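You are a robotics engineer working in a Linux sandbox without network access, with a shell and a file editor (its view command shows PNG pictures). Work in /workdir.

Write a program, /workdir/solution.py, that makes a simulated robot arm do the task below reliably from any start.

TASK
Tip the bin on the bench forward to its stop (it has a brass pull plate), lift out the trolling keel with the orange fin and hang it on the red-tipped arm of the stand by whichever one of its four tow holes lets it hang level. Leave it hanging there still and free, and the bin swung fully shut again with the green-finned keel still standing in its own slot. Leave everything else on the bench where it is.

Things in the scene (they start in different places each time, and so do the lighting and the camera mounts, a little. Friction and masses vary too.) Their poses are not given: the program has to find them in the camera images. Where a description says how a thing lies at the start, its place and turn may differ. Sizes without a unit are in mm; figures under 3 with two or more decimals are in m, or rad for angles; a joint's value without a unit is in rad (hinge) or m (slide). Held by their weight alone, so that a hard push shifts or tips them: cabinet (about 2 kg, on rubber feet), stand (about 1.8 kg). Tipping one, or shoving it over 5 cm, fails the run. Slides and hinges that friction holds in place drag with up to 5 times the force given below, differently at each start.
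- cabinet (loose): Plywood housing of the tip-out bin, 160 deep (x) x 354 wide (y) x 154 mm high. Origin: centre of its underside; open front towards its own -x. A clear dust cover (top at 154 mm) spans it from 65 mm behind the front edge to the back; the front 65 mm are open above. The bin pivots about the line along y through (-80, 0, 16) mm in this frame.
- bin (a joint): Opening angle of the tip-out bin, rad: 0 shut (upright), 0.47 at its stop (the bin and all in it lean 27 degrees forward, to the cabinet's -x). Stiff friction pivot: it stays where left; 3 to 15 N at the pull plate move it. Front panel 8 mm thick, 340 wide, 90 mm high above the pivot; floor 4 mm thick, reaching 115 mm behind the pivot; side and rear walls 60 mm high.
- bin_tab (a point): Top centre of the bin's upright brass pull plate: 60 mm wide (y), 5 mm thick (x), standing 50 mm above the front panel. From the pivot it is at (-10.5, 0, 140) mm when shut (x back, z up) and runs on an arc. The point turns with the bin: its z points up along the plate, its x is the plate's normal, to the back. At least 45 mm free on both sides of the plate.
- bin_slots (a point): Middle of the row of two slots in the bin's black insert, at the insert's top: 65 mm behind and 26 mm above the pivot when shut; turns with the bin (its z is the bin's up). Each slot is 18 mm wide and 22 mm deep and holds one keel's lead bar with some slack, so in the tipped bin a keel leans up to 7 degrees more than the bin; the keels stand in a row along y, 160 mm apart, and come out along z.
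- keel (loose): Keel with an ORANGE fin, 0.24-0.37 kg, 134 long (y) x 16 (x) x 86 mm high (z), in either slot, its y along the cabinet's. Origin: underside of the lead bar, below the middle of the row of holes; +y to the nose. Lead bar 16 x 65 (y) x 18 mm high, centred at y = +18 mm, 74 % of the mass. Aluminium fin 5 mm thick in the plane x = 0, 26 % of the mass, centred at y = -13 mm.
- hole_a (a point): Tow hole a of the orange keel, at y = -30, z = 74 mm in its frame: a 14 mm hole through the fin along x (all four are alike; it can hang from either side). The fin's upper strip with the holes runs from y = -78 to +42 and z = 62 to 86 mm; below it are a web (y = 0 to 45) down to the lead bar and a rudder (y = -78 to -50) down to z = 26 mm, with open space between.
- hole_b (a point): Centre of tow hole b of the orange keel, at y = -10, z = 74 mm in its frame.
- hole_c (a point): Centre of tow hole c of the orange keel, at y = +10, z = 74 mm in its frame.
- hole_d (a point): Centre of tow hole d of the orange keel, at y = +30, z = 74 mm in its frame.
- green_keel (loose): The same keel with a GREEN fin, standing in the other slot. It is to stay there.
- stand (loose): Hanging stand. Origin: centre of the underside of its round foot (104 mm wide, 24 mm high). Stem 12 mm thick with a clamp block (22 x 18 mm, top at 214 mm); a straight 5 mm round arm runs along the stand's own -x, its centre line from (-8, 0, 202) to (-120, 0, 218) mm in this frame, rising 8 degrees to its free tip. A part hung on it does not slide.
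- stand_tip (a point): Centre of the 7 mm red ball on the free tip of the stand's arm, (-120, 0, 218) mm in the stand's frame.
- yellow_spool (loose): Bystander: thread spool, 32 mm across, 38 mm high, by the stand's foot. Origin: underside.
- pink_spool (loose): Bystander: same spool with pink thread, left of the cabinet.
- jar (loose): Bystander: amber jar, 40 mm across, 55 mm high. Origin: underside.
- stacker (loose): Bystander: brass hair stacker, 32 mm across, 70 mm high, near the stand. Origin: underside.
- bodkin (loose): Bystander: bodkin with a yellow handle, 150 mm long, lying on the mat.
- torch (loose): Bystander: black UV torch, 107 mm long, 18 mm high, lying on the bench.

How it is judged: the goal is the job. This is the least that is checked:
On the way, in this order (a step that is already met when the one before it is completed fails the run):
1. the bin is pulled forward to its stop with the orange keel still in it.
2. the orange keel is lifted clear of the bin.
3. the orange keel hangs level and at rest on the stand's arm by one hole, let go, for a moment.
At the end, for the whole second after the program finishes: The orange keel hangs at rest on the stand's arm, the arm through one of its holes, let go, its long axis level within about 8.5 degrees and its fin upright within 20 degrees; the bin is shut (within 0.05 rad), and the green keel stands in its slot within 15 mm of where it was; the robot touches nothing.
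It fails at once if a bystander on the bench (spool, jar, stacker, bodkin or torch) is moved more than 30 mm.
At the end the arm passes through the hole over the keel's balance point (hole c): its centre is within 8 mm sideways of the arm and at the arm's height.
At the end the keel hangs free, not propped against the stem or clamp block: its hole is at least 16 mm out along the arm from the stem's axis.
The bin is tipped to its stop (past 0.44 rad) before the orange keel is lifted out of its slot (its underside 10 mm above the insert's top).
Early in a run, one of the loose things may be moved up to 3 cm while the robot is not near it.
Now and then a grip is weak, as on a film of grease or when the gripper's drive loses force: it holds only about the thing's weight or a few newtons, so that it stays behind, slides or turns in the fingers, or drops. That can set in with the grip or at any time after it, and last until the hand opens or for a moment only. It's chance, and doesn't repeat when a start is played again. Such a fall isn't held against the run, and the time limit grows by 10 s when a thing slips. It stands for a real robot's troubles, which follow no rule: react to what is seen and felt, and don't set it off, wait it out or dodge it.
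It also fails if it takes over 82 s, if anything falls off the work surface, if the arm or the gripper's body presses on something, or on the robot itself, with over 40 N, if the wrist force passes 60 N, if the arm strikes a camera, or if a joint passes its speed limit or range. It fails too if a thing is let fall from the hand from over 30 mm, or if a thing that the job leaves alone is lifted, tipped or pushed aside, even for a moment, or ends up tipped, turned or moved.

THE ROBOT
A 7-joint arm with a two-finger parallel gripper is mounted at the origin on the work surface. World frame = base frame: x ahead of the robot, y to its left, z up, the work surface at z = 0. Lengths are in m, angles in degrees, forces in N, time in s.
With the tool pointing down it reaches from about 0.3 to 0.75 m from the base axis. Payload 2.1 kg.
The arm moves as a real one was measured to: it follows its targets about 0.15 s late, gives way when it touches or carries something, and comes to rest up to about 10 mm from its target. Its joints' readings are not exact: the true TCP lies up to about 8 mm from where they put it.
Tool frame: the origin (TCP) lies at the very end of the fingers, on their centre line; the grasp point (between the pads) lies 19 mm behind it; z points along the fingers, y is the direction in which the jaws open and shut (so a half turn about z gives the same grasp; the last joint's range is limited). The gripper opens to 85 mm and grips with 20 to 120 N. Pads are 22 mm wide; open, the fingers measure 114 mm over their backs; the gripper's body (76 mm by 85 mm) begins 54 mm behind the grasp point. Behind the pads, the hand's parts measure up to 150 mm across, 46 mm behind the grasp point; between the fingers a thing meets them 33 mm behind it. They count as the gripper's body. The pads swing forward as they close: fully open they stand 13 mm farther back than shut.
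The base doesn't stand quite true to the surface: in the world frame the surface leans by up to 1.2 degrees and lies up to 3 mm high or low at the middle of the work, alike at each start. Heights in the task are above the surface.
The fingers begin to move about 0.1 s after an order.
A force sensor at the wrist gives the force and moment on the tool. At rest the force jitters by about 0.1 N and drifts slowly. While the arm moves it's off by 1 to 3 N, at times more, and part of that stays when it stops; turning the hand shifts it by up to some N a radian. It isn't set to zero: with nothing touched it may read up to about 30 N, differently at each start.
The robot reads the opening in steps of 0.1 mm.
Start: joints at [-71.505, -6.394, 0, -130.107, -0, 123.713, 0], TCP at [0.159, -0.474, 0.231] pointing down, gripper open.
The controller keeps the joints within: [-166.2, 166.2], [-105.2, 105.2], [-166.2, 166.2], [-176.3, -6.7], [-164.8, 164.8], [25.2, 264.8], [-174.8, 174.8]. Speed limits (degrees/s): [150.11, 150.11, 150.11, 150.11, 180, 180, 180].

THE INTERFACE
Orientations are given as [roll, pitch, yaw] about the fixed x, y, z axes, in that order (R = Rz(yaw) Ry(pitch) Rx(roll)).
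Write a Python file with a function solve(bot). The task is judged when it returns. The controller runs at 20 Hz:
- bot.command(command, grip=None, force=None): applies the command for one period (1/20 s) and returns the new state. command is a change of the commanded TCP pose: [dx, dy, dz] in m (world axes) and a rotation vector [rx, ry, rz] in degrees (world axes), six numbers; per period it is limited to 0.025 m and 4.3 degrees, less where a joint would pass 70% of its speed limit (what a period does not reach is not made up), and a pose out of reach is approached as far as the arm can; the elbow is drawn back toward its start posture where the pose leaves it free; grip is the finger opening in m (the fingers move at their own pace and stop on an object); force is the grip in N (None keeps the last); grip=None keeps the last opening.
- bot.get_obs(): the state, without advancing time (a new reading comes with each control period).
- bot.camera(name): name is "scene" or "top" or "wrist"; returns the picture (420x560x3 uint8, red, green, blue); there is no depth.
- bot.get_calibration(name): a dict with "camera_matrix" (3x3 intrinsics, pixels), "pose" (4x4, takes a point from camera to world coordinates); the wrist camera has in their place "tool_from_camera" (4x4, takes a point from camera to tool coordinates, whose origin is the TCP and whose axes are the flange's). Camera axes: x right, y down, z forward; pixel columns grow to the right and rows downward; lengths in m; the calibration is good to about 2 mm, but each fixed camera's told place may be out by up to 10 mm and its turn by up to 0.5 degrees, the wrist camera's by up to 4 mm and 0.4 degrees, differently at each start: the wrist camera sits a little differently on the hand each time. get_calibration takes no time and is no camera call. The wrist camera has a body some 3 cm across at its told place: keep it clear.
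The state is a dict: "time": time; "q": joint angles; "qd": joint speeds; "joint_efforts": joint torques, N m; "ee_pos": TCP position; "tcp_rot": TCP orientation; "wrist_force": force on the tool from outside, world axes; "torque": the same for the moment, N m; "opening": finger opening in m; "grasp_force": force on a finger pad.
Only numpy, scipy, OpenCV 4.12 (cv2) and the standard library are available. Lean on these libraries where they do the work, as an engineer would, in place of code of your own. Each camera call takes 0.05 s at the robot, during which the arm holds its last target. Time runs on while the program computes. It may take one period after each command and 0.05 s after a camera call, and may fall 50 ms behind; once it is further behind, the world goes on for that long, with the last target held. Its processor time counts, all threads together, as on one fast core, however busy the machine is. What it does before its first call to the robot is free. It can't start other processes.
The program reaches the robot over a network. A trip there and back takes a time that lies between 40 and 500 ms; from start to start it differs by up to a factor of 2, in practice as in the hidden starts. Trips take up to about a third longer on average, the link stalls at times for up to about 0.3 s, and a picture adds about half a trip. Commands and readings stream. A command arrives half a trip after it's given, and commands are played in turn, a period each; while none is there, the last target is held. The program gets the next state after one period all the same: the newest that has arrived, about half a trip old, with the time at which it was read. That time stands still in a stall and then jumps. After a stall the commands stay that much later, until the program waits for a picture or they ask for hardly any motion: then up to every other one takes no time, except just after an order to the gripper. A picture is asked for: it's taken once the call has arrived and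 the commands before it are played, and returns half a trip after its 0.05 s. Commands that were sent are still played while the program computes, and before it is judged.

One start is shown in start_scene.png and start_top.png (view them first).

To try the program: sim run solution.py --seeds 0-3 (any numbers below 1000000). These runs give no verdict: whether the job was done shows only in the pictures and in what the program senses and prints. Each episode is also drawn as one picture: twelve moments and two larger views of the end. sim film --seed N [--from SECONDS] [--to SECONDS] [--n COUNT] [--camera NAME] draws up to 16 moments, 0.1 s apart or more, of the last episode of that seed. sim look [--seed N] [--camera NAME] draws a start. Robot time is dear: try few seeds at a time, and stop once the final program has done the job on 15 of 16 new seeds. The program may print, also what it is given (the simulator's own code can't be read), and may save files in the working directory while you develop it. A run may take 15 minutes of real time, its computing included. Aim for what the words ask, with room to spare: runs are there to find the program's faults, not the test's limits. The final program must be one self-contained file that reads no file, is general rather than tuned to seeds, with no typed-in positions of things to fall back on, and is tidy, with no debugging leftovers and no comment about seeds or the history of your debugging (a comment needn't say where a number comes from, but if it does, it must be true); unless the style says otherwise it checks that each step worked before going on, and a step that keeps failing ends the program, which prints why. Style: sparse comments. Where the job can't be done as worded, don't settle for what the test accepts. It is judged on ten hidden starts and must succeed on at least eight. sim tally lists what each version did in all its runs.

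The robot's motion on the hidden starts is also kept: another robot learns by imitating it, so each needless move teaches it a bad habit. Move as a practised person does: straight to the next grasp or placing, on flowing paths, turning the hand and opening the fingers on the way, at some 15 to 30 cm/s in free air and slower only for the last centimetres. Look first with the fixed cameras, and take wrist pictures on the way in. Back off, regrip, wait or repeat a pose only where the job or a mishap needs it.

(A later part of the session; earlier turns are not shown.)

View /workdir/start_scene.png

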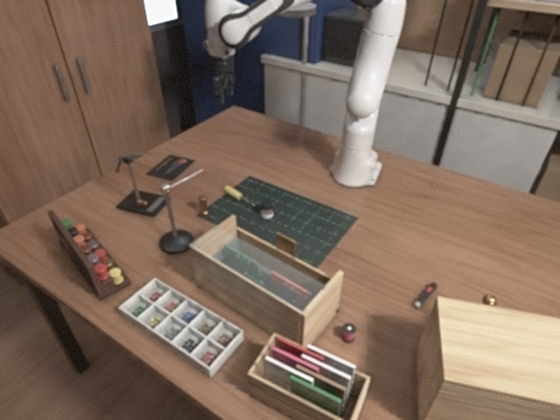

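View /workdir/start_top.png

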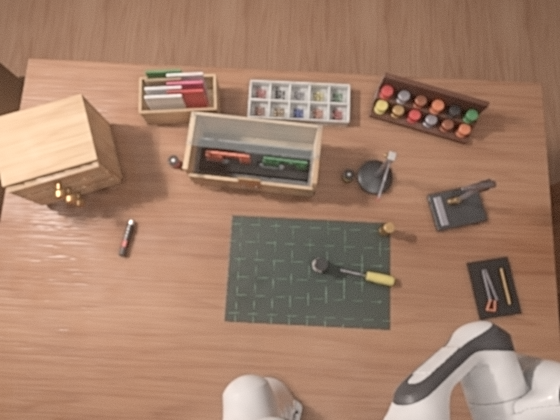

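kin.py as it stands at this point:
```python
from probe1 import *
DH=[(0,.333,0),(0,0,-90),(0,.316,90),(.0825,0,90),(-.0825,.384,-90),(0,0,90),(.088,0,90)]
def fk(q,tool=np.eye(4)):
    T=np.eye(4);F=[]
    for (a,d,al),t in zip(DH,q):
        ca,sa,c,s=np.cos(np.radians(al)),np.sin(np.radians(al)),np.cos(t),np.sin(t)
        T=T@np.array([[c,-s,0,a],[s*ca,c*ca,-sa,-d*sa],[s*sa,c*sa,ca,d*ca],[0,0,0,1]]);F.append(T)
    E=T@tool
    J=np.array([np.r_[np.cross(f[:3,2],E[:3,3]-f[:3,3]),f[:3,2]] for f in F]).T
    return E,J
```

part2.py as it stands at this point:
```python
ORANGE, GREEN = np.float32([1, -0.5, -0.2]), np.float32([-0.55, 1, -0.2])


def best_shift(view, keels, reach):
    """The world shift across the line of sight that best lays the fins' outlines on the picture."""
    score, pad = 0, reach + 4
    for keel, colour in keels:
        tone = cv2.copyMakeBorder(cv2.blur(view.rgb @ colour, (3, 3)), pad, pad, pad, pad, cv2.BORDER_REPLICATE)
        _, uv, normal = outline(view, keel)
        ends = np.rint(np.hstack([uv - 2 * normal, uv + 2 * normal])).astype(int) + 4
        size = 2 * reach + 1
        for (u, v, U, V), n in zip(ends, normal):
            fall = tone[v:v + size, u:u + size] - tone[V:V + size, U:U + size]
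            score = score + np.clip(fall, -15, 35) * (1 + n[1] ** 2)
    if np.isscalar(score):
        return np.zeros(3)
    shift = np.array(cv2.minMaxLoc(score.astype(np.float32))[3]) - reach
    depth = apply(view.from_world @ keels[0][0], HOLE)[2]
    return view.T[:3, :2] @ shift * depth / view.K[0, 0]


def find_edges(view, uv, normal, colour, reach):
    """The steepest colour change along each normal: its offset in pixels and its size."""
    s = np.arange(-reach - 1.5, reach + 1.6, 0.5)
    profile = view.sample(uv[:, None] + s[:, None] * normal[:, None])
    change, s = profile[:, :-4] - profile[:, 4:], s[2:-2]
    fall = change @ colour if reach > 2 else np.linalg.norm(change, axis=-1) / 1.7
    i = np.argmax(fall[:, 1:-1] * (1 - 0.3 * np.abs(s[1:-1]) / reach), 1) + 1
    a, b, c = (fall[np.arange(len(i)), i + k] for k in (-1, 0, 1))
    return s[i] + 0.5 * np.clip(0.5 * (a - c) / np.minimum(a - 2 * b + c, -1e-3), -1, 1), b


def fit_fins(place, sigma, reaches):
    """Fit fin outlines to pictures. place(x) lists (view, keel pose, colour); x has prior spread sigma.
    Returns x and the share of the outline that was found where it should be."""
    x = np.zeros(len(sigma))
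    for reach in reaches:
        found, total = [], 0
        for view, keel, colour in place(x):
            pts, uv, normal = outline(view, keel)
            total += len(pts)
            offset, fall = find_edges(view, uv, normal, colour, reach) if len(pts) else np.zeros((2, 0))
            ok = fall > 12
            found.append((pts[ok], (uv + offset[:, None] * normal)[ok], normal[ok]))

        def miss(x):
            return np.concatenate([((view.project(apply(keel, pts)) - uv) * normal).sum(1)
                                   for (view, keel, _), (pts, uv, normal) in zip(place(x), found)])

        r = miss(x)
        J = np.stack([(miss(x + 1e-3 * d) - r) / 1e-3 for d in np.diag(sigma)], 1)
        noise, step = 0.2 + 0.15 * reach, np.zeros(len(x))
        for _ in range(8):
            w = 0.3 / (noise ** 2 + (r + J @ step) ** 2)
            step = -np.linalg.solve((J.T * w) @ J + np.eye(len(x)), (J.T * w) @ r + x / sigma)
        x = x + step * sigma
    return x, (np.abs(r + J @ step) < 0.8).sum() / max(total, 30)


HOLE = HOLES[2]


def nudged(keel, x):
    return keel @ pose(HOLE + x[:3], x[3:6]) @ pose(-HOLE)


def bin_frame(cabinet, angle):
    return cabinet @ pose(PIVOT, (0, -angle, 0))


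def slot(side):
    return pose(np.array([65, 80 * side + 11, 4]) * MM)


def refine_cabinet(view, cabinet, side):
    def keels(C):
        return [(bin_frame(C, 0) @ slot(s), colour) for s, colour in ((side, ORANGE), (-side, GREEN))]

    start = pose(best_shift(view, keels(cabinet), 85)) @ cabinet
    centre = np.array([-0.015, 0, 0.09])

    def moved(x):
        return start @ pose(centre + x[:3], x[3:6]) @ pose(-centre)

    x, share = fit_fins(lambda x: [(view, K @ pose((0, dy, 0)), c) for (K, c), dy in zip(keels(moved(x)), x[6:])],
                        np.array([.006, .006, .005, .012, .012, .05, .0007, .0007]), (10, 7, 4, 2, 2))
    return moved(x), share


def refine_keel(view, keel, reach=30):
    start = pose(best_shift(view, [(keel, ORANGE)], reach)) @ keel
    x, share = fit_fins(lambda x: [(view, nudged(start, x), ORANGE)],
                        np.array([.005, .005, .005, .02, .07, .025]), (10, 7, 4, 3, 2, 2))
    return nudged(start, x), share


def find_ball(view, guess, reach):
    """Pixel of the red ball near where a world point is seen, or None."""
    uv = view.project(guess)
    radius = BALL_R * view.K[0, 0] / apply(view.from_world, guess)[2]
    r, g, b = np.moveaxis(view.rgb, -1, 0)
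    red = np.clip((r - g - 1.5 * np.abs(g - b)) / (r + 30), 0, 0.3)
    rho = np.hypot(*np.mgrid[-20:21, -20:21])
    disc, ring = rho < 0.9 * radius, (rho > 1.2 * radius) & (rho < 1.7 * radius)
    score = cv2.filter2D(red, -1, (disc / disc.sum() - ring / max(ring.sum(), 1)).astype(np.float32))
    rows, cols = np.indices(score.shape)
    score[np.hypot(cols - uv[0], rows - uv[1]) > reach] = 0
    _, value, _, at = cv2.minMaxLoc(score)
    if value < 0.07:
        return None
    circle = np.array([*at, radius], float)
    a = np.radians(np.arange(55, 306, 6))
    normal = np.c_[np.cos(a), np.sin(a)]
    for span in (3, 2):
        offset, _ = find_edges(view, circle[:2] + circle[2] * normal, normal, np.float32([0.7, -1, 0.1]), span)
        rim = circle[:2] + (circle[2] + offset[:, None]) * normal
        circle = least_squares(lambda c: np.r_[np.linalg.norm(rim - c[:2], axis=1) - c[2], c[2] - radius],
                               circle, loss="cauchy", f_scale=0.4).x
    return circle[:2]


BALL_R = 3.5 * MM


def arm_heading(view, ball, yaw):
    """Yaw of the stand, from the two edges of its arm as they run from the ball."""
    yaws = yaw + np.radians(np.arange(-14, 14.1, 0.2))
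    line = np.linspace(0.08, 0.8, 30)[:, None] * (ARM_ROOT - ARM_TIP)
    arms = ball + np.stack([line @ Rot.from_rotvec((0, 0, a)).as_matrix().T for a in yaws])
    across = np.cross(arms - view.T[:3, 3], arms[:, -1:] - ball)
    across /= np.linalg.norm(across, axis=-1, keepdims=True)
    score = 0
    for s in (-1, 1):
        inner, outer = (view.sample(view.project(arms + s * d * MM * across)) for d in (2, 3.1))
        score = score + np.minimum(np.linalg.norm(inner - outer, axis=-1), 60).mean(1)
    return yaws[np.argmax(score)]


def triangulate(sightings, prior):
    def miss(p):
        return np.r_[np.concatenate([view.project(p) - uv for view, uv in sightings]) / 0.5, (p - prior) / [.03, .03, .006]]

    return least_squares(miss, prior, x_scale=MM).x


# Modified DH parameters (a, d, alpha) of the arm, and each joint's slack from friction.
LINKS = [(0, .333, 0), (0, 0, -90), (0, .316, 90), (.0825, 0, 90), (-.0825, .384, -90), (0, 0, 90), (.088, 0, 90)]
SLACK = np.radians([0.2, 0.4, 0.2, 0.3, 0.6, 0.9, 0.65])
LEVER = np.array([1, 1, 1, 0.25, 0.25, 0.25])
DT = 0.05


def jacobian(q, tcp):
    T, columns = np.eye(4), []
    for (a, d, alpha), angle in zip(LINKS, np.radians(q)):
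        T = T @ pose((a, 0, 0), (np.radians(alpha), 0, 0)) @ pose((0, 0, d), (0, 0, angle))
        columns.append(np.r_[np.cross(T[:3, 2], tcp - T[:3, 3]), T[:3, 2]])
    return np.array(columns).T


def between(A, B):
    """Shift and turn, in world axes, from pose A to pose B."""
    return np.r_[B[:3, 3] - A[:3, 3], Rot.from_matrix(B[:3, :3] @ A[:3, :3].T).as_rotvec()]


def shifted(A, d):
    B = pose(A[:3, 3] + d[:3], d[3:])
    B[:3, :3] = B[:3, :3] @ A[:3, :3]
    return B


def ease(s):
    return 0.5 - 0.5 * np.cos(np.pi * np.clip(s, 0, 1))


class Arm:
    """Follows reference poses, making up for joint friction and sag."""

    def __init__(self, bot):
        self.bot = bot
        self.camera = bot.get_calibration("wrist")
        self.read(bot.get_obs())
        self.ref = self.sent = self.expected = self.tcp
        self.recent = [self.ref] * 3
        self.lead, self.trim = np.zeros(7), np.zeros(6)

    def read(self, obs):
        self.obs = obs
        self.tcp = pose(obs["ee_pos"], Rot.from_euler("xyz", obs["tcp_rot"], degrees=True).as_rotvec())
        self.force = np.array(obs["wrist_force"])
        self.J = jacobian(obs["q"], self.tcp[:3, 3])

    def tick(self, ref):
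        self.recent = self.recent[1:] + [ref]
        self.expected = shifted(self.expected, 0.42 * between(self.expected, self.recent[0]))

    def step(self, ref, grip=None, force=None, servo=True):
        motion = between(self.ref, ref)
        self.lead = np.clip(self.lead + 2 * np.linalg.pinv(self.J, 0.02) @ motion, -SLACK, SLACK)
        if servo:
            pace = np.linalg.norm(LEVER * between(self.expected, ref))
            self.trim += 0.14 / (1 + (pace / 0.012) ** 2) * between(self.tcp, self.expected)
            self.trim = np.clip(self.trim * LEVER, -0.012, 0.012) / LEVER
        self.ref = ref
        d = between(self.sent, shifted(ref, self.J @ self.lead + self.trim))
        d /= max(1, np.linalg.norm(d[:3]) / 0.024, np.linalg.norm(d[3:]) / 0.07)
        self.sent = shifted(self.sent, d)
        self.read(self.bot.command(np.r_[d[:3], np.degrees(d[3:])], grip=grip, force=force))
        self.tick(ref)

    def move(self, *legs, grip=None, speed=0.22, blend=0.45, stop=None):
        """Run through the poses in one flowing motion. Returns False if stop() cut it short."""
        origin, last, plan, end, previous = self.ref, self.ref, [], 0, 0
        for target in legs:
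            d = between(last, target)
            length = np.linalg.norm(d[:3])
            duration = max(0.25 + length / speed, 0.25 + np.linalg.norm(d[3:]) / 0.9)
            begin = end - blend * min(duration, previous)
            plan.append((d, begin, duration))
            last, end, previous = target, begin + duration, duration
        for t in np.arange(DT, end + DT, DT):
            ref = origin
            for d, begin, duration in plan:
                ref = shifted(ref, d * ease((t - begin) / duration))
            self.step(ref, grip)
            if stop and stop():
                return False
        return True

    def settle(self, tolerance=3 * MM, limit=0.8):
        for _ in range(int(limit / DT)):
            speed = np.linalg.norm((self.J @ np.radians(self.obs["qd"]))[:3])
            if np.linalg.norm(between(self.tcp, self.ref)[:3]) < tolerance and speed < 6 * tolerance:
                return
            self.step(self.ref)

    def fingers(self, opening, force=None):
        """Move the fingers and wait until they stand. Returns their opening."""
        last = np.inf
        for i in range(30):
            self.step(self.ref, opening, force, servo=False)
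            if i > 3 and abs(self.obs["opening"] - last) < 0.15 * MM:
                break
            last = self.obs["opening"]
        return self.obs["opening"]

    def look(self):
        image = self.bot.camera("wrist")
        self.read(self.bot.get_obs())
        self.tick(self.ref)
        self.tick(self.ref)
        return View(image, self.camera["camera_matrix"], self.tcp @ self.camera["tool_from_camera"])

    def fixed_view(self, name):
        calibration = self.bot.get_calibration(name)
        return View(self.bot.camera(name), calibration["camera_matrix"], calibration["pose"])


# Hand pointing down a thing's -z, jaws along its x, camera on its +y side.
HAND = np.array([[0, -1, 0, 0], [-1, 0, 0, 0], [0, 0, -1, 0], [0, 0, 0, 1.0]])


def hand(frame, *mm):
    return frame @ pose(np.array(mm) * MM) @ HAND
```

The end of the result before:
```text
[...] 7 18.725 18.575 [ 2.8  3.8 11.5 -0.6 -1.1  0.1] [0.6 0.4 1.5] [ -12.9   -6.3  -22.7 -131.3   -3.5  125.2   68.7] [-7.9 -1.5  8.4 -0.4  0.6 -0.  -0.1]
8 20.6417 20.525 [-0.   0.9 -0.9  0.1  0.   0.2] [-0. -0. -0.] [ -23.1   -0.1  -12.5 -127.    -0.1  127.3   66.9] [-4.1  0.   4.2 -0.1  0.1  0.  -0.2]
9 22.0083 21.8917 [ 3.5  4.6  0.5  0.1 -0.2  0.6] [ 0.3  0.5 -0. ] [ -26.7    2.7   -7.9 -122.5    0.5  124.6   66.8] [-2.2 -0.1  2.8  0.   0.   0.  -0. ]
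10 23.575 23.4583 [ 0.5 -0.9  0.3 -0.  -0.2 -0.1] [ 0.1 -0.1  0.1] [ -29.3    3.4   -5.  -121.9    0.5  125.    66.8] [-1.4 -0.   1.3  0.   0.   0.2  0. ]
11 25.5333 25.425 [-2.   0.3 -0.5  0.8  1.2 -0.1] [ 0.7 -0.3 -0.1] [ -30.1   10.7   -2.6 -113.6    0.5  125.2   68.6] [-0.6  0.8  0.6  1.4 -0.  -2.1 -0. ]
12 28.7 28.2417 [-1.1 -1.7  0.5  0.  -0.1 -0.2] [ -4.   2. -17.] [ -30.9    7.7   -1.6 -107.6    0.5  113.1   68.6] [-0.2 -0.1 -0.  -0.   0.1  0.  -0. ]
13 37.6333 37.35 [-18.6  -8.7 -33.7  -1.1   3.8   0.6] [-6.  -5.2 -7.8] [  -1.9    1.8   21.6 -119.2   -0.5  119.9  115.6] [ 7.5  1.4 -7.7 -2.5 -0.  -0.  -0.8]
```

```bash
cd /workdir; cat > fake.py <<'E'
import numpy as np,pickle,sys
from kin import fk,pose,Rot,tcp
tool=pose((0,0,.2804))
P0=np.r_[[.2,.4,.2,.3,.7,.9,.8],[.1,.13,.1,.13,.13,.15,.12],[.006,.01,.006,.008,.004,.007,.003]]
def btw(A,B): return np.r_[B[:3,3]-A[:3,3],Rot.from_matrix(B[:3,:3]@A[:3,:3].T).as_rotvec()]
class Fake:
    def __init__(s,P=P0,q=None,delay=8):
        s.d,s.tau,s.m=np.radians(P[:7]),P[7:14],P[14:21]
        s.q=np.radians([-71.505,-6.394,0,-130.107,0,123.713,0] if q is None else q);s.qt=s.q.copy();s.v=np.zeros(7);s.C=fk(s.q,tool)[0];s.t=0;s.buf=[s.q.copy()]*delay;s.bias=np.zeros(7)
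    def get_calibration(s,n): return {}
    def get_obs(s):
        E=fk(s.q,tool)[0]
        return dict(time=s.t,q=np.degrees(s.q),qd=np.degrees(s.v),ee_pos=E[:3,3],tcp_rot=Rot.from_matrix(E[:3,:3]).as_euler('xyz',degrees=True),wrist_force=np.zeros(3),opening=.03)
    def command(s,d,grip=None,force=None):
        s.C=s.C.copy();s.C[:3,3]+=d[:3];s.C[:3,:3]=Rot.from_rotvec(d[3:],degrees=True).as_matrix()@s.C[:3,:3];old=s.qt.copy()
        for k in range(2):
            E,J=fk(s.qt,tool);Pi=np.linalg.pinv(J);s.qt=s.qt+Pi@btw(E,s.C)
            if k==0: s.qt-=(np.eye(7)-Pi@J)[:,2]*s.qt[2]*.035
        for k in range(5):
            s.buf.append(old+(s.qt-old)*(k+1)/5);u=s.buf.pop(0)
            v=(s.m*s.v+.01*(u-s.q+s.bias));v=np.sign(v)*np.maximum(abs(v)-.01*s.d,0)/(s.m+.01*s.tau)
            s.v=v;s.q=s.q+.01*v
        s.t+=.05;return s.get_obs()
if __name__=='__main__':
    from scipy.optimize import least_squares
    np.set_printoptions(precision=3,suppress=True,linewidth=170)
    seqs=[]
    for f in('p0','p1'):
        L=pickle.load(open(f'data/{f}.pkl','rb'))['log'];S=[];prev=L[0][0];t=L[0][1]['time']-.05
        for T,o in L[:178]:
            for _ in range(int(round((o['time']-t)/.05))-1): S.append((np.zeros(6),None))
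            d=btw(prev,T);d[3:]=np.degrees(d[3:]);S.append((d,o));prev=T;t=o['time']
        seqs.append(S)
    for S in seqs:
      def res(x):
        b=Fake(P0*np.exp(x));r=[]
        for d,o in S:
            a=b.command(d)
            if o: r.append(btw(tcp(a),tcp(o))*[1e3,1e3,1e3,250,250,250])
        return np.r_[np.ravel(r),x*3]
      r=least_squares(res,np.zeros(21),diff_step=None,max_nfev=8,loss='soft_l1',jac=lambda x:np.stack([(res(x+.03*e)-r0)/.03 for r0 in[res(x)] for e in np.eye(21)],1))
      print(np.std(res(np.zeros(21))),np.std(r.fun));print((P0*np.exp(r.x)).reshape(3,7))
E
time python3 fake.py
```

```text
2.3892364561027493 1.727405602894568
[[0.16  0.47  0.162 0.037 1.007 0.815 1.08 ]
 [0.097 0.136 0.081 0.196 0.083 0.186 0.131]
 [0.008 0.015 0.007 0.007 0.004 0.012 0.004]]
2.50308091004841 1.940777951263315
[[0.184 0.474 0.203 0.15  0.973 0.896 1.017]
 [0.107 0.143 0.098 0.177 0.128 0.185 0.135]
 [0.006 0.017 0.006 0.007 0.004 0.008 0.003]]

real	0m50.837s
user	0m55.123s
sys	0m0.040s
```

```bash
cd /workdir; cat > part2.py <<'E'


def refine_cabinet(view, cabinet, side):
    def keels(C):
        return [(bin_frame(C, 0) @ slot(s), colour) for s, colour in ((side, ORANGE), (-side, GREEN))]

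    start = pose(best_shift(view, keels(cabinet), 85)) @ cabinet

    def moved(x):
        return start @ offset(-15, 0, 90) @ pose(x[:3], x[3:6]) @ offset(15, 0, -90)

    def place(x):
        return [(view, keel @ pose((0, dy, 0)), colour) for (keel, colour), dy in zip(keels(moved(x)), x[6:])]

    x, share = fit_outlines(place, np.array([.006, .006, .005, .012, .012, .05, .0007, .0007]), (10, 7, 4, 2, 2))
    return moved(x), share


def refine_keel(view, keel, reach, sigma):
    start = pose(best_shift(view, [(keel, ORANGE)], reach)) @ keel
    x, share = fit_outlines(lambda x: [(view, nudged(start, x), ORANGE)], np.array(sigma), (8, 5, 3, 2, 2))
    return nudged(start, x), share


def held_outline(view, keel):
    """The outline of the fin and of the lead bar, as seen from the hand."""
    eye = apply(inv(keel), view.T[:3, 3])
    forward = np.cross(eye - NOSE, [1, 0, 0])
    a = np.linspace(0.3, np.pi - 0.3, 12)[:, None]
    rim = np.cos(a) * [1, 0, 0] + np.sin(a) * forward / norm(forward)
    tail = np.array([[x, -12.6, 17] for x in (-5, -4.5, -4, -3.5, -3, 3, 3.5, 4, 4.5, 5)]) * MM
    pts, out = np.vstack([NOSE + NOSE_R * rim, tail]), np.vstack([rim, np.tile([0, -1, 0], (len(tail), 1))])
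    uv = view.project(apply(keel, pts))
    normal = view.project(apply(keel, pts + MM * out)) - uv
    normal /= norm(normal, axis=1, keepdims=True)
    keep = in_picture(view, uv) & ~covers(view, keel, uv + [1, 0]) & ~covers(view, keel, uv - [1, 0])
    return [np.vstack([fin, lead[keep]]) for fin, lead in zip(outline(view, keel), (pts, uv, normal))]


def find_ball(view, guess, reach):
    """Pixel of the red ball near where a world point is seen, or None."""
    uv = view.project(guess)
    radius = BALL_R * view.K[0, 0] / apply(view.from_world, guess)[2]
    r, g, b = np.moveaxis(view.rgb, -1, 0)
    red = np.clip((r - g - 1.5 * np.abs(g - b)) / (r + 30), 0, 0.3)
    rho = np.hypot(*np.mgrid[-22:23, -22:23])
    disc, ring = rho < 0.9 * radius, (rho > 1.2 * radius) & (rho < 1.7 * radius)
    score = cv2.filter2D(red, -1, (disc / disc.sum() - ring / max(ring.sum(), 1)).astype(np.float32))
    rows, cols = np.indices(score.shape)
    score[np.hypot(cols - uv[0], rows - uv[1]) > reach] = 0
    _, value, _, at = cv2.minMaxLoc(score)
    if value < 0.07:
        return None
    circle = np.array([*at, radius], float)
    a = np.radians(np.arange(55, 306, 6))
    normal = np.c_[np.cos(a), np.sin(a)]
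    for span in (3, 2):
        along, _ = find_edges(view, circle[:2] + circle[2] * normal, normal, np.float32([0.7, -1, 0.1]), span)
        rim = circle[:2] + (circle[2] + along[:, None]) * normal
        circle = least_squares(lambda c: np.r_[norm(rim - c[:2], axis=1) - c[2], c[2] - radius],
                               circle, loss="cauchy", f_scale=0.4).x
    return circle[:2]


def arm_heading(view, ball, yaw):
    """Yaw of the stand, from the two edges of its arm as they run from the ball."""
    yaws = yaw + np.radians(np.arange(-14, 14.1, 0.2))
    line = np.linspace(0.08, 0.8, 30)[:, None] * (ARM_ROOT - ARM_TIP)
    arms = ball + np.stack([apply(pose(rotvec=(0, 0, a)), line) for a in yaws])
    across = np.cross(arms - view.T[:3, 3], arms[:, -1:] - ball)
    across /= norm(across, axis=-1, keepdims=True)
    score = 0
    for s in (-1, 1):
        inner, outer = (view.project(arms + s * d * MM * across) for d in (2, 3.1))
        contrast = np.minimum(norm(view.sample(inner) - view.sample(outer), axis=-1), 60)
        score = score + (contrast * in_picture(view, outer)).sum(1)
    return yaws[np.argmax(score)]


def triangulate(sightings, guess):
    """The point seen at these pixels. The newest sighting counts most; the known height is a weak prior."""
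    def miss(p):
        errors = [(view.project(p) - uv) / (0.25 if view is sightings[-1][0] else 1) for view, uv in sightings]
        return np.r_[np.concatenate(errors), (p[2] - guess[2]) / 0.008]

    return least_squares(miss, guess, x_scale=MM).x


E
cat > part3.py <<'E'
# ---------------------------------------------------------------- motion

# The arm's modified DH parameters (a, d, alpha); each joint's friction slack (rad) and drag (s).
LINKS = [(0, .333, 0), (0, 0, -90), (0, .316, 90), (.0825, 0, 90), (-.0825, .384, -90), (0, 0, 90), (.088, 0, 90)]
SLACK = np.radians([0.17, 0.45, 0.17, 0.15, 0.9, 0.85, 0.95])
DRAG = np.array([0.0, 0.04, 0.0, 0.08, 0.01, 0.08, 0.03])
LEVER = np.array([1, 1, 1, 0.25, 0.25, 0.25])
PAR = dict(s=1, k=2, g=.14, p=.012, a=.35, d=1, leak=0)


def jacobian(q, tcp):
    T, columns = np.eye(4), []
    for (a, d, alpha), angle in zip(LINKS, np.radians(q)):
        T = T @ pose((a, 0, 0), (np.radians(alpha), 0, 0)) @ pose((0, 0, d), (0, 0, angle))
        columns.append(np.r_[np.cross(T[:3, 2], tcp - T[:3, 3]), T[:3, 2]])
    return np.array(columns).T


def ease(s):
    return 0.5 - 0.5 * np.cos(np.pi * np.clip(s, 0, 1))


class Arm:
    """Follows reference poses, making up for joint friction and sag."""

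    def __init__(self, bot):
        self.bot = bot
        self.camera = bot.get_calibration("wrist")
        self.read(bot.get_obs())
        self.ref = self.sent = self.expected = self.tcp
        self.recent = [self.ref] * 3
        self.lead, self.trim = np.zeros(7), np.zeros(6)

    def read(self, obs):
        self.obs = obs
        self.tcp = pose(obs["ee_pos"], Rot.from_euler("xyz", obs["tcp_rot"], degrees=True).as_rotvec())
        self.force = np.array(obs["wrist_force"])
        self.J = jacobian(obs["q"], self.tcp[:3, 3])
        self.velocity = self.J @ np.radians(obs["qd"])

    def expect(self):
        """Advance by a period where an arm without friction would be seen."""
        self.recent = self.recent[1:] + [self.ref]
        self.expected = shifted(self.expected, PAR['a'] * between(self.expected, self.recent[0]))

    def step(self, ref, grip=None, force=None, servo=True):
        turn = np.linalg.pinv(self.J, 0.02) @ between(self.ref, ref)
        self.lead = np.clip(self.lead + PAR['k'] * turn, -SLACK*PAR['s'], SLACK*PAR['s'])
        if servo:
            calm = 1 / (1 + (norm(LEVER * between(self.expected, ref)) / PAR['p']) ** 2)
            self.trim += PAR['g'] * calm * between(self.tcp, self.expected) - PAR['leak'] * (1 - calm) * self.trim
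            self.trim = np.clip(self.trim * LEVER, -0.02, 0.02) / LEVER
        self.ref = ref
        d = between(self.sent, shifted(ref, self.J @ (self.lead + PAR['d']*DRAG * turn / DT) + self.trim))
        d /= max(1, norm(d[:3]) / 0.024, norm(d[3:]) / 0.07)
        self.sent = shifted(self.sent, d)
        self.read(self.bot.command(np.r_[d[:3], np.degrees(d[3:])], grip=grip, force=force))
        self.expect()

    def move(self, *legs, grip=None, speed=0.22, blend=0.5, arch=0.0, stop=None):
        """Run through the poses in one flowing motion. Returns False if stop() cut it short."""
        origin, last, plan, end, previous = self.ref, self.ref, [], 0, 0
        for target, pace in zip(legs, np.broadcast_to(speed, len(legs))):
            d = between(last, target)
            duration = 0.25 + max(norm(d[:3]) / pace, norm(d[3:]) / 0.8)
            begin = end - blend * min(duration, previous)
            plan.append((d, begin, duration))
            last, end, previous = target, begin + duration, duration
        for t in np.arange(DT, end + DT, DT):
            ref = origin
            for d, begin, duration in plan:
                ref = shifted(ref, d * ease((t - begin) / duration))
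            self.step(pose((0, 0, arch * np.sin(np.pi * ease(t / end)))) @ ref, grip)
            if stop and stop():
                return False
        return True

    def settle(self, tolerance, speed, limit=0.8):
        for _ in range(int(limit / DT)):
            if norm(between(self.tcp, self.ref)[:3]) < tolerance and norm(LEVER * self.velocity) < speed:
                break
            self.step(self.ref)

    def fingers(self, opening, force=None):
        """Move the fingers and wait until they stand. Returns their opening."""
        last = self.obs
        for i in range(30):
            self.step(self.ref, opening, force, servo=False)
            if i > 3 and self.obs["time"] > last["time"] and abs(self.obs["opening"] - last["opening"]) < 0.3 * MM:
                break
            last = self.obs
        return self.obs["opening"]

    def look(self):
        image = self.bot.camera("wrist")
        self.read(self.bot.get_obs())
        self.expect()
        self.expect()
        taken_at = shifted(self.tcp, -DT * self.velocity)
        return View(image, self.camera["camera_matrix"], taken_at @ self.camera["tool_from_camera"])

    def fixed_view(self, name):
        calibration = self.bot.get_calibration(name)
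        return View(self.bot.camera(name), calibration["camera_matrix"], calibration["pose"])


E
cat > tune.py <<'E'
exec(open('part1.py').read()+open('part3.py').read())
from fake import Fake
from multiprocessing import Pool
np.set_printoptions(precision=1,suppress=True,linewidth=170)
HAND = np.array([[0, -1, 0, 0], [-1, 0, 0, 0], [0, 0, -1, 0], [0, 0, 0, 1.0]])
PM=np.array([[0.17,0.47,0.18,0.12,1.,0.85,1.05],[0.1,0.14,0.09,0.185,0.11,0.185,0.133],[0.007,0.016,0.006,0.007,0.004,0.01,0.004]]).ravel()
def trial(a):
    par,seed=a;PAR.update(par);rng=np.random.default_rng(seed)
    b=Fake(PM*np.exp(rng.normal(0,1,21)*np.repeat([.25,.1,.1],7)),delay=int(rng.integers(7,11)));arm=Arm(b)
    x=rng.uniform(.56,.68);C=pose((x,rng.uniform(.05,.2),0),(0,0,rng.uniform(-.2,.2)));S=pose((x-.14,rng.uniform(-.38,-.2),.218),(0,0,rng.uniform(-.3,.2)))
    out=[]
    def go(*l,**k):
        arm.move(*l,**k)
        for i in range(12):
            arm.step(arm.ref)
            if i in(4,7,11): out.append([norm(between(arm.tcp,arm.ref)[:3])*1e3,norm(LEVER*arm.velocity)*1e3])
    B=bin_frame(C,0);H=lambda F,*p:F@offset(*p)@HAND
    go(H(B,-30,0,220));go(H(B,-10,0,120),speed=.15);B=bin_frame(C,.39)
    go(H(B,-10,0,170),H(B,30,-90,165));go(H(B,65,-80,130));go(H(B,65,-80,60),speed=.12)
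    b.bias[[1,3]]=[.004,-.004]
    go(H(B,65,-80,110),H(S,-75,80,40),H(S,-75,-20,15));go(H(S,-14,-20,-14),speed=.1)
    e=[];arm.move(H(S,35,-20,-21),speed=.04,stop=lambda:e.append(apply(inv(S),arm.tcp[:3,3])*1e3))
    e=np.array(e);err=np.hypot(e[:,1]+20,e[:,2]+16+e[:,0]/7)
    return np.array(out).reshape(-1,3,2),err[e[:,0]<8].max(),err.max()
if __name__=='__main__':
  base=dict(PAR)
  import sys
  base.update(eval(sys.argv[1]))
  with Pool(4) as p:
    for ch in eval(sys.argv[2]):
        R=p.map(trial,[({**base,**ch},s) for s in range(8)]);o=np.array([r[0] for r in R])
        print(ch,'err',np.sqrt((o[...,0]**2).mean((0,1))),'v',np.sqrt((o[...,1]**2).mean((0,1))),'ins',np.mean([r[1:] for r in R],0),np.max([r[1:] for r in R],0))
E
time OMP_NUM_THREADS=1 OPENBLAS_NUM_THREADS=1 python3 tune.py "{}" "[{},{'s':0},{'s':.7},{'k':1},{'k':5},{'g':.08},{'g':.2},{'p':.005},{'p':.03},{'a':.28},{'a':.45},{'d':0},{'leak':.1}]"
```

```text
{} err [8.9 7.1 4.3] v [26.1 28.5 29. ] ins [9.8 9.9] [17.  17.6]
{'s': 0} err [8.2 6.9 4.7] v [25.7 28.3 27.8] ins [10.8 10.8] [18.  18.3]
{'s': 0.7} err [8.3 6.7 4.4] v [25.5 27.9 27.3] ins [10.1 10.3] [16.3 18.2]
{'k': 1} err [9.6 7.6 4.4] v [25.7 30.  30.8] ins [ 9.9 10. ] [16.3 17. ]
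{'k': 5} err [8.4 6.7 4.3] v [25.4 27.7 28.1] ins [9.7 9.7] [17.7 18.1]
{'g': 0.08} err [8.  6.6 4.8] v [21.5 20.4 17.5] ins [9.3 9.4] [12.9 13.3]
{'g': 0.2} err [9.2 6.8 5. ] v [32.3 40.  40.4] ins [10.9 11. ] [18.3 19.2]
{'p': 0.005} err [9.  7.6 5.2] v [20.1 23.7 25.8] ins [8.5 8.5] [13.8 13.8]
{'p': 0.03} err [9.8 8.2 5.9] v [38.2 36.2 35. ] ins [12.2 12.2] [18.3 18.3]
{'a': 0.28} err [9.2 7.5 5. ] v [23.8 28.5 29.9] ins [9.8 9.9] [16.6 17. ]
{'a': 0.45} err [8.9 7.1 4.3] v [30.  28.8 28.2] ins [10.7 11. ] [15.7 18.3]
{'d': 0} err [9.2 6.7 4.5] v [37.6 32.6 27.9] ins [8.4 8.4] [14.5 14.5]
{'leak': 0.1} err [9.6 7.5 4.4] v [25.9 31.4 31.8] ins [11.5 11.5] [16.6 16.6]

real	0m14.600s
user	0m53.998s
sys	0m0.124s
```

```bash
cd /workdir; cat > t8.py <<'E'
from tune import *
import tune
old=Arm.step
def st(s,*a,**k):
    old(s,*a,**k);st.n+=1
    if st.n%3==0 and st.n<190:print(st.n,s.ref[:3,3]*1e3,between(s.expected,s.tcp)*LEVER*1e3,s.trim*LEVER*1e3,np.degrees(s.lead),s.obs['qd'].round())
st.n=0;Arm.step=st
trial(({},0))
E
python3 t8.py
```

```text
3 [ 160.3 -471.4  231.3] [-0.1  0.  -0.1  0.1  0.   0. ] [0. 0. 0. 0. 0. 0.] [ 0.2 -0.5  0.2 -0.1  0.   0.1  0.7] [ 0. -0.  0. -1.  0.  0.  0.]
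6 [ 165.2 -463.2  231.4] [-1.   0.8 -1.8  1.   0.4  0.9] [ 0.1 -0.   0.2 -0.1 -0.  -0. ] [ 0.2 -0.5  0.2 -0.1  0.2  0.3  0.9] [ 1. -3.  2. -5.  0.  0.  2.]
9 [ 173.4 -449.7  231.5] [-0.7  2.6 -3.   1.9  1.   1.7] [ 0.2 -0.2  0.5 -0.3 -0.1 -0.2] [ 0.2 -0.5  0.2 -0.1  0.4  0.7  0.9] [  3.  -8.   4. -10.   0.   0.   8.]
12 [ 184.6 -431.1  231.6] [-0.2  4.  -2.9  1.8  1.6  2.1] [ 0.3 -0.4  0.7 -0.4 -0.2 -0.3] [ 0.2 -0.5  0.2 -0.1  0.9  0.8  0.9] [  5. -13.   6. -14.   1.   1.  13.]
15 [ 198.7 -407.8  231.8] [ 1.5  4.8 -1.9  1.1  0.8  1.6] [ 0.3 -0.6  0.8 -0.5 -0.3 -0.4] [ 0.2 -0.5  0.2 -0.1  0.9  0.8  0.9] [  7. -17.   8. -17.   4.   1.  17.]
18 [ 215.4 -380.1  232. ] [ 2.9  5.7 -1.   0.5  0.2  1.3] [ 0.2 -0.7  0.8 -0.5 -0.3 -0.4] [ 0.2 -0.5  0.2 -0.1  0.9  0.8  0.9] [ 10. -20.  11. -19.   5.   0.  21.]
21 [ 234.4 -348.6  232.3] [ 3.9  6.4 -0.2 -0.2 -0.1  1.3] [ 0.2 -0.9  0.8 -0.5 -0.3 -0.5] [ 0.2 -0.5  0.2 -0.1  0.9  0.7  0.9] [ 12. -21.  13. -19.   7.   0.  25.]
24 [ 255.4 -313.9  232.5] [ 5.2  6.3  0.6 -1.6 -0.8  1.3] [ 0.1 -1.   0.8 -0.5 -0.3 -0.5] [ 0.2 -0.5  0.2 -0.1  0.9  0.1  0.9] [ 15. -22.  16. -18.  10.  -0.  29.]
27 [ 278.  -276.5  232.8] [ 6.6  5.8  1.6 -3.1 -2.   1.2] [ 0.  -1.   0.8 -0.4 -0.2 -0.5] [ 0.2 -0.5  0.2 -0.1  0.9 -0.8  0.9] [ 19. -21.  18. -16.  12.  -2.  33.]
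30 [ 301.7 -237.1  233.1] [ 6.1  7.6  1.5 -2.2 -1.8  1.1] [-0.1 -1.1  0.8 -0.4 -0.2 -0.5] [ 0.2 -0.5  0.2 -0.1  0.9 -0.8  0.9] [ 21. -18.  20. -12.  14.  -7.  37.]
33 [ 326.2 -196.5  233.4] [ 4.7  9.4  1.1 -1.2 -0.8  1.1] [-0.1 -1.2  0.8 -0.4 -0.2 -0.5] [ 0.2 -0.5  0.2 -0.1  0.9 -0.8  0.9] [ 23. -12.  22.  -6.  15.  -6.  40.]
36 [ 351.1 -155.3  233.7] [ 3.7  9.8  1.1 -1.3 -0.2  1.1] [-0.2 -1.3  0.8 -0.4 -0.2 -0.5] [ 0.2 -0.5  0.2 -0.1  0.9 -0.8  0.9] [23. -6. 23. -0. 14. -3. 43.]
39 [ 375.8 -114.4  234.1] [ 2.6  9.4  0.6 -1.7  0.2  1.1] [-0.2 -1.4  0.8 -0.4 -0.2 -0.5] [ 0.2 -0.5  0.2  0.1  0.9 -0.8  0.9] [22.  0. 24.  6. 11. -1. 45.]
42 [400.  -74.3 234.4] [ 3.5  7.6  4.3 -3.9 -1.6  1.3] [-0.2 -1.5  0.8 -0.3 -0.2 -0.6] [ 0.2  0.5  0.2  0.1  0.9 -0.8  0.9] [20.  7. 24. 13.  7. -0. 46.]
45 [423.2 -35.9 234.6] [ 3.1  7.6  4.1 -3.4 -1.1  1.6] [-0.3 -1.6  0.7 -0.3 -0.2 -0.6] [ 0.2  0.5  0.2  0.1  0.9 -0.8  0.9] [17. 19. 22. 18.  2. -0. 46.]
48 [445.    0.2 234.9] [ 1.3  9.   1.  -0.7  1.4  1.5] [-0.3 -1.6  0.7 -0.3 -0.2 -0.6] [ 0.2  0.5  0.2  0.1  0.9 -0.6  0.9] [15. 25. 20. 22. -0.  0. 46.]
51 [465.   33.3 235.2] [-0.3 12.6 -1.2  4.   3.4 -0.5] [-0.3 -1.8  0.7 -0.3 -0.2 -0.6] [ 0.2  0.5  0.2  0.1  0.5 -0.1  0.9] [13. 27. 18. 24. -5.  1. 46.]
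54 [482.8  62.9 235.4] [-1.  11.7 -1.7  4.   4.3 -0.6] [-0.3 -2.   0.7 -0.4 -0.3 -0.6] [ 0.2  0.5  0.2  0.1 -0.9  0.5  0.9] [ 12.  29.  14.  25. -22.   3.  44.]
57 [498.2  88.3 235.6] [ 0.5  6.1 -1.1 -0.4  3.   1.8] [-0.3 -2.2  0.7 -0.4 -0.3 -0.6] [ 0.2  0.5  0.2  0.1 -0.9  0.8  0.9] [ 13.  29.   8.  25. -26.   4.  41.]
60 [510.8 109.2 235.8] [ 2.5  2.9 -0.6 -1.3  1.2  2. ] [-0.3 -2.3  0.7 -0.4 -0.4 -0.6] [ 0.2  0.5  0.2  0.1 -0.9  0.7  0.9] [ 17.  27.   0.  23. -20.   1.  36.]
63 [520.5 125.2 235.9] [ 2.8  3.8 -1.1 -0.4  0.5  2.5] [-0.4 -2.4  0.8 -0.3 -0.4 -0.7] [ 0.2  0.5  0.2  0.1 -0.9  0.3  0.9] [ 19.  23.  -3.  19. -16.   0.  28.]
66 [527. 136. 236.] [ 3.4  4.1 -1.5  0.7 -0.5  2.5] [-0.6 -2.7  0.9 -0.3 -0.5 -0.9] [ 0.2  0.5  0.2  0.1 -0.9 -0.2  0.9] [ 19.  17.  -9.  15. -12.  -0.  20.]
69 [530.2 141.4 236. ] [ 3.7  2.4 -1.7  1.4 -1.2  1.8] [-1.1 -3.1  1.1 -0.5 -0.3 -1.2] [ 0.2  0.5  0.2  0.1 -0.9 -0.5  0.9] [ 17.  10. -12.   9.  -7.  -1.  12.]
72 [530.6 142.  236. ] [ 2.   0.5 -1.9  1.2 -0.6  1.4] [-2.  -3.6  1.6 -0.9 -0.1 -1.6] [ 0.2  0.5  0.2  0.1 -0.9 -0.5  0.9] [ 14.   2. -12.   3.  -2.  -2.   4.]
75 [530.6 142.  236. ] [ 0.  -1.3 -1.9  0.6  0.2  1. ] [-2.5 -3.5  2.3 -1.2  0.1 -2.1] [ 0.2  0.5  0.2  0.1 -0.9 -0.5  0.9] [ 12.  -0. -12.   0.  -0.  -1.   1.]
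78 [530.6 142.  236. ] [-1.2 -2.3 -2.4  0.2  1.   0.4] [-2.3 -2.8  3.1 -1.4 -0.1 -2.5] [ 0.2  0.5  0.2  0.1 -0.9 -0.5  0.9] [ 12.  -0. -12.   0.  -0.  -1.   1.]
81 [530.6 142.  236. ] [-1.6 -1.8 -2.4 -0.1  1.3  0.2] [-1.7 -1.8  4.1 -1.4 -0.6 -2.6] [ 0.2  0.5  0.2  0.1 -0.9 -0.5  0.9] [ 11.  -0. -11.   1.  -0.  -1.   1.]
84 [530.7 142.  235.3] [-1.4 -0.8 -1.8 -0.3  1.1  0.1] [-1.1 -1.2  5.1 -1.4 -1.1 -2.7] [ 0.2  0.5  0.2  0.1 -0.9 -0.3  0.9] [ 11.  -0. -10.   1.  -0.  -0.   1.]
87 [532.8 142.1 225. ] [-1.6 -0.3 -0.6 -0.6  0.9 -0. ] [-0.6 -1.1  5.6 -1.3 -1.4 -2.7] [ 0.2  0.5  0.2 -0.1 -0.9  0.8  0.9] [ 10.   0. -10.  -1.  -1.   1.   1.]
90 [536.8 142.3 204.9] [-1.1 -0.9  3.7 -1.5 -1.  -0.4] [-0.5 -1.   5.5 -1.2 -1.5 -2.7] [ 0.2  0.5  0.2 -0.1 -0.9  0.8  0.9] [ 10.   6. -10.  -3.  -6.  12.   4.]
93 [541.8 142.5 180.1] [ 1.4 -1.2  5.7 -1.8 -3.6 -0.5] [-0.4 -1.   5.3 -1.1 -1.4 -2.7] [ 0.2  0.5  0.1 -0.1 -0.9  0.8  0.9] [ 10.  16. -10.  -4.  -9.  21.   5.]
96 [546.4 142.7 156.7] [ 3.3 -1.6  3.3 -1.4 -4.2 -0.8] [-0.5 -0.9  5.1 -1.  -1.3 -2.7] [ 0.2  0.5 -0.2 -0.1 -0.9  0.8  0.9] [ 10.  21. -11.  -3.  -9.  22.   6.]
99 [549.6 142.9 140.7] [ 3.5 -3.  -0.8 -0.8 -3.  -1.6] [-0.7 -0.8  5.  -1.  -1.1 -2.6] [ 0.2  0.5 -0.2 -0.1 -0.9  0.8  0.9] [  9.  19. -11.  -1.  -7.  17.   4.]
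102 [550.6 142.9 136. ] [ 1.8 -3.  -3.7 -0.6 -1.  -1.7] [-1.  -0.5  5.3 -0.9 -0.8 -2.4] [ 0.2  0.5 -0.2 -0.1 -0.9  0.8  0.9] [ 8. 11. -8. -0. -3.  8.  1.]
105 [550.6 142.9 136. ] [-0.6 -2.1 -3.6 -0.8  0.6 -1.2] [-1.3  0.3  6.5 -0.7 -0.8 -2. ] [ 0.2  0.5 -0.2 -0.1 -0.9  0.8  0.9] [ 7.  1. -6. -0. -0.  0.  0.]
108 [550.6 142.9 136. ] [-1.4 -1.6 -2.  -1.6  0.7 -0.6] [-0.9  1.1  7.6 -0.3 -1.  -1.6] [ 0.2  0.5 -0.2 -0.1 -0.9  0.8  0.9] [ 6. -0. -6. -0. -0.  0.  0.]
111 [550.6 142.9 136. ] [-1.5 -1.7 -1.6 -2.4  0.5 -0.3] [-0.3  1.7  8.4  0.5 -1.3 -1.4] [ 0.2  0.5 -0.2 -0.1 -0.9  0.8  0.9] [ 6. -0. -6. -0.  0.  0.  0.]
114 [550.6 142.9 136. ] [-1.3 -2.3 -1.1 -3.3  0.2 -0.3] [ 0.3  2.5  9.   1.6 -1.4 -1.2] [ 0.2  0.5 -0.2 -0.1 -0.9  0.8  0.9] [ 5. -1. -5.  0.  0.  0.  0.]
117 [544.3 142.6 139.3] [-1.6 -2.5 -0.7 -3.5  0.2 -0.9] [ 0.8  3.3  9.3  2.7 -1.5 -1.1] [ 0.1 -0.5  0.1 -0.1 -0.9  0.8  0.9] [ 5. -5. -4. -6.  3.  4. -0.]
120 [527.9 141.9 147.9] [-5.6 -0.8 -3.8 -3.   1.8 -0. ] [ 0.9  3.5  9.4  3.  -1.5 -1. ] [-0.1 -0.5  0.2 -0.1 -0.9  0.8  0.9] [  6. -26.  -3. -40.   2.  37.   0.]
123 [508.7 139.3 158.6] [-5.9  2.  -3.9 -1.7 -1.7  3.5] [ 1.1  3.5  9.5  3.  -1.5 -1. ] [ 0.  -0.5  0.2 -0.1 -0.9  0.8  0.9] [  8. -47.  -3. -62.  -0.  66.   7.]
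126 [501.1 121.7 168.9] [  0.2   4.9   7.4   1.7 -10.8   2.6] [ 1.1  3.4  9.5  3.  -1.5 -1.1] [-0.2 -0.5 -0.2 -0.1 -0.9  0.8 -0.7] [  3. -50.  -7. -56.  -7.  65.   8.]
129 [509.5  93.4 175. ] [  8.9   0.5  24.1   4.9 -19.   -0.3] [ 1.1  3.3  9.2  3.  -1.1 -1.2] [-0.2 -0.3 -0.2  0.1  0.9  0.8 -0.9] [  5. -31. -25. -28.   0.  36. -14.]
132 [522.6  66.5 178.3] [ 13.9  -5.1  33.3   6.4 -19.8  -4.2] [ 0.8  3.3  8.4  2.8 -0.6 -1.1] [ 0.1  0.5 -0.2  0.1  0.9  0.4 -0.9] [  5.   0. -30.   3.  14.  -0. -33.]
135 [529.5  52.5 179.9] [ 12.2  -6.7  26.    5.9 -13.5  -5.8] [ 0.3  3.6  7.3  2.6  0.1 -0.9] [ 0.2  0.5 -0.2  0.1  0.9  0.1 -0.9] [  0.  13. -17.   8.  12.  -5. -28.]
138 [529.8  51.9 180. ] [ 7.  -2.8 12.9  4.7 -5.7 -4.8] [-1.2  4.3  4.4  1.8  1.5 -0.2] [ 0.2  0.5 -0.2  0.1  0.9  0.1 -0.9] [ 0.  9. -3.  3.  4. -4. -9.]
141 [529.8  51.9 180. ] [ 2.9  1.6  5.   3.9 -1.3 -3.6] [-3.   4.6  1.1  0.3  2.8  1.3] [ 0.2  0.5 -0.2  0.1  0.9  0.1 -0.9] [ 0.  3.  0.  0.  0. -1. -0.]
144 [529.8  51.9 180. ] [ 1.9  3.   3.6  3.9 -0.6 -3.6] [-4.   3.7 -0.6 -1.3  3.2  2.8] [ 0.2  0.5 -0.2  0.1  0.9  0.1 -0.9] [ 0.  0.  0. -0. -0. -0. -0.]
147 [529.8  51.9 180. ] [ 1.3  3.3  3.1  3.8 -0.4 -3.6] [-4.8  2.4 -2.1 -2.9  3.4  4.3] [ 0.2  0.5 -0.2  0.1  0.9  0.1 -0.9] [ 0.  0. -0. -1. -0. -0. -0.]
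150 [534.4  53.1 178. ] [ 0.4  3.3  2.2  3.   0.  -2.6] [-5.2  1.1 -3.2 -4.3  3.5  5.7] [ 0.1  0.5  0.1  0.1  0.4  0.5 -0.4] [ 0.  0. -0. -0. -4. -0. -0.]
153 [553.9  58.3 169.8] [ 0.4  2.7  4.2 -0.4 -0.6  1.8] [-5.2  0.6 -3.6 -4.7  3.5  5.9] [-0.2  0.5  0.2  0.1 -0.9  0.8  0.9] [ -1.  12.   1.  13. -15.   1.   0.]
156 [571.9  63.2 162.2] [ 2.2  1.3  6.4 -4.8 -1.6  6.9] [-5.2  0.5 -3.9 -4.6  3.6  5.7] [-0.2  0.5  0.2  0.1 -0.9  0.8  0.9] [ -0.  29.   1.  23. -14.   3.   9.]
159 [574.9  64.  161. ] [-0.4 -0.1 -3.5 -5.7  2.7  7.4] [-5.4  0.4 -4.2 -4.   3.6  4.9] [-0.2  0.5  0.2  0.1 -0.9  0.8  0.9] [ 0. 25.  0. 13. -4.  2.  5.]
162 [574.9  64.  161. ] [ -6.4  -0.9 -15.2  -5.5   8.1   7. ] [-4.5  0.6 -1.4 -2.2  2.   2.6] [-0.2  0.5  0.2  0.1 -0.9  0.8  0.9] [ 1.  5. -0.  1. -0.  1.  1.]
165 [574.9  64.  161. ] [ -7.5   0.1 -13.8  -5.3   7.4   7.1] [-1.6  0.9  4.9  0.1 -1.4 -0.2] [-0.2  0.5  0.2  0.1 -0.9  0.8  0.9] [ 1. -2. -0.  0.  0.  1.  1.]
168 [574.9  64.  161. ] [-5.4  1.2 -7.6 -4.7  4.1  6.8] [ 1.3  0.6  9.8  2.2 -4.  -3.2] [-0.2  0.5  0.2  0.1 -0.9  0.8  0.9] [ 1. -4. -1.  0.  0.  2.  1.]
171 [575.2  64.  160.4] [-2.5  1.1 -1.  -3.7  0.5  5.4] [ 3.1  0.1 12.1  4.1 -5.2 -5.9] [-0.2  0.5  0.2  0.1 -0.9  0.8  0.9] [ 1. -3. -1.  1.  2.  1.  1.]
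174 [578.5  64.1 152.2] [ 0.5  0.5  4.2 -1.9 -2.2  2.7] [ 3.7 -0.2 11.9  5.1 -5.1 -7.5] [-0.2  0.5 -0.1  0.1 -0.9  0.8  0.9] [ 0.  0. -1.  2.  2.  4.  2.]
177 [584.9  64.4 136.6] [ 4.8 -1.3 12.7 -0.  -6.4 -0.3] [ 3.5 -0.2 11.   5.3 -4.6 -7.7] [-0.2  0.5 -0.2  0.1 -0.9  0.8  0.9] [ 0.  9. -3.  5.  0. 11.  4.]
180 [592.3  64.8 118.6] [ 7.9 -3.2 15.8  2.5 -8.5 -4.1] [ 3.  -0.1 10.   5.3 -4.1 -7.6] [-0.1  0.5 -0.2  0.1 -0.9  0.8  0.9] [ 2. 22. -4.  7. -0. 15.  5.]
183 [598.5  65.1 103.6] [ 7.7 -3.1 11.4  4.3 -7.3 -6.6] [ 2.5  0.2  9.   5.1 -3.6 -7.3] [ 0.2  0.5 -0.2  0.1 -0.9  0.8  0.9] [ 4. 26. -4.  8. -4. 14.  5.]
186 [601.4  65.2  96.5] [ 5.  -1.   4.3  4.2 -4.4 -5.9] [ 1.8  0.4  8.1  4.6 -3.  -6.7] [ 0.2  0.5 -0.2  0.1 -0.9  0.8  0.9] [ 3. 20. -3.  6. -4.  9.  3.]
189 [601.5  65.2  96.2] [ 1.4  0.2 -0.9  3.6 -1.3 -4.7] [ 0.9  0.5  7.6  3.6 -2.1 -5.2] [ 0.2  0.5 -0.2  0.1 -0.9  0.8  0.9] [ 1.  7. -0.  2. -1.  1.  0.]
```

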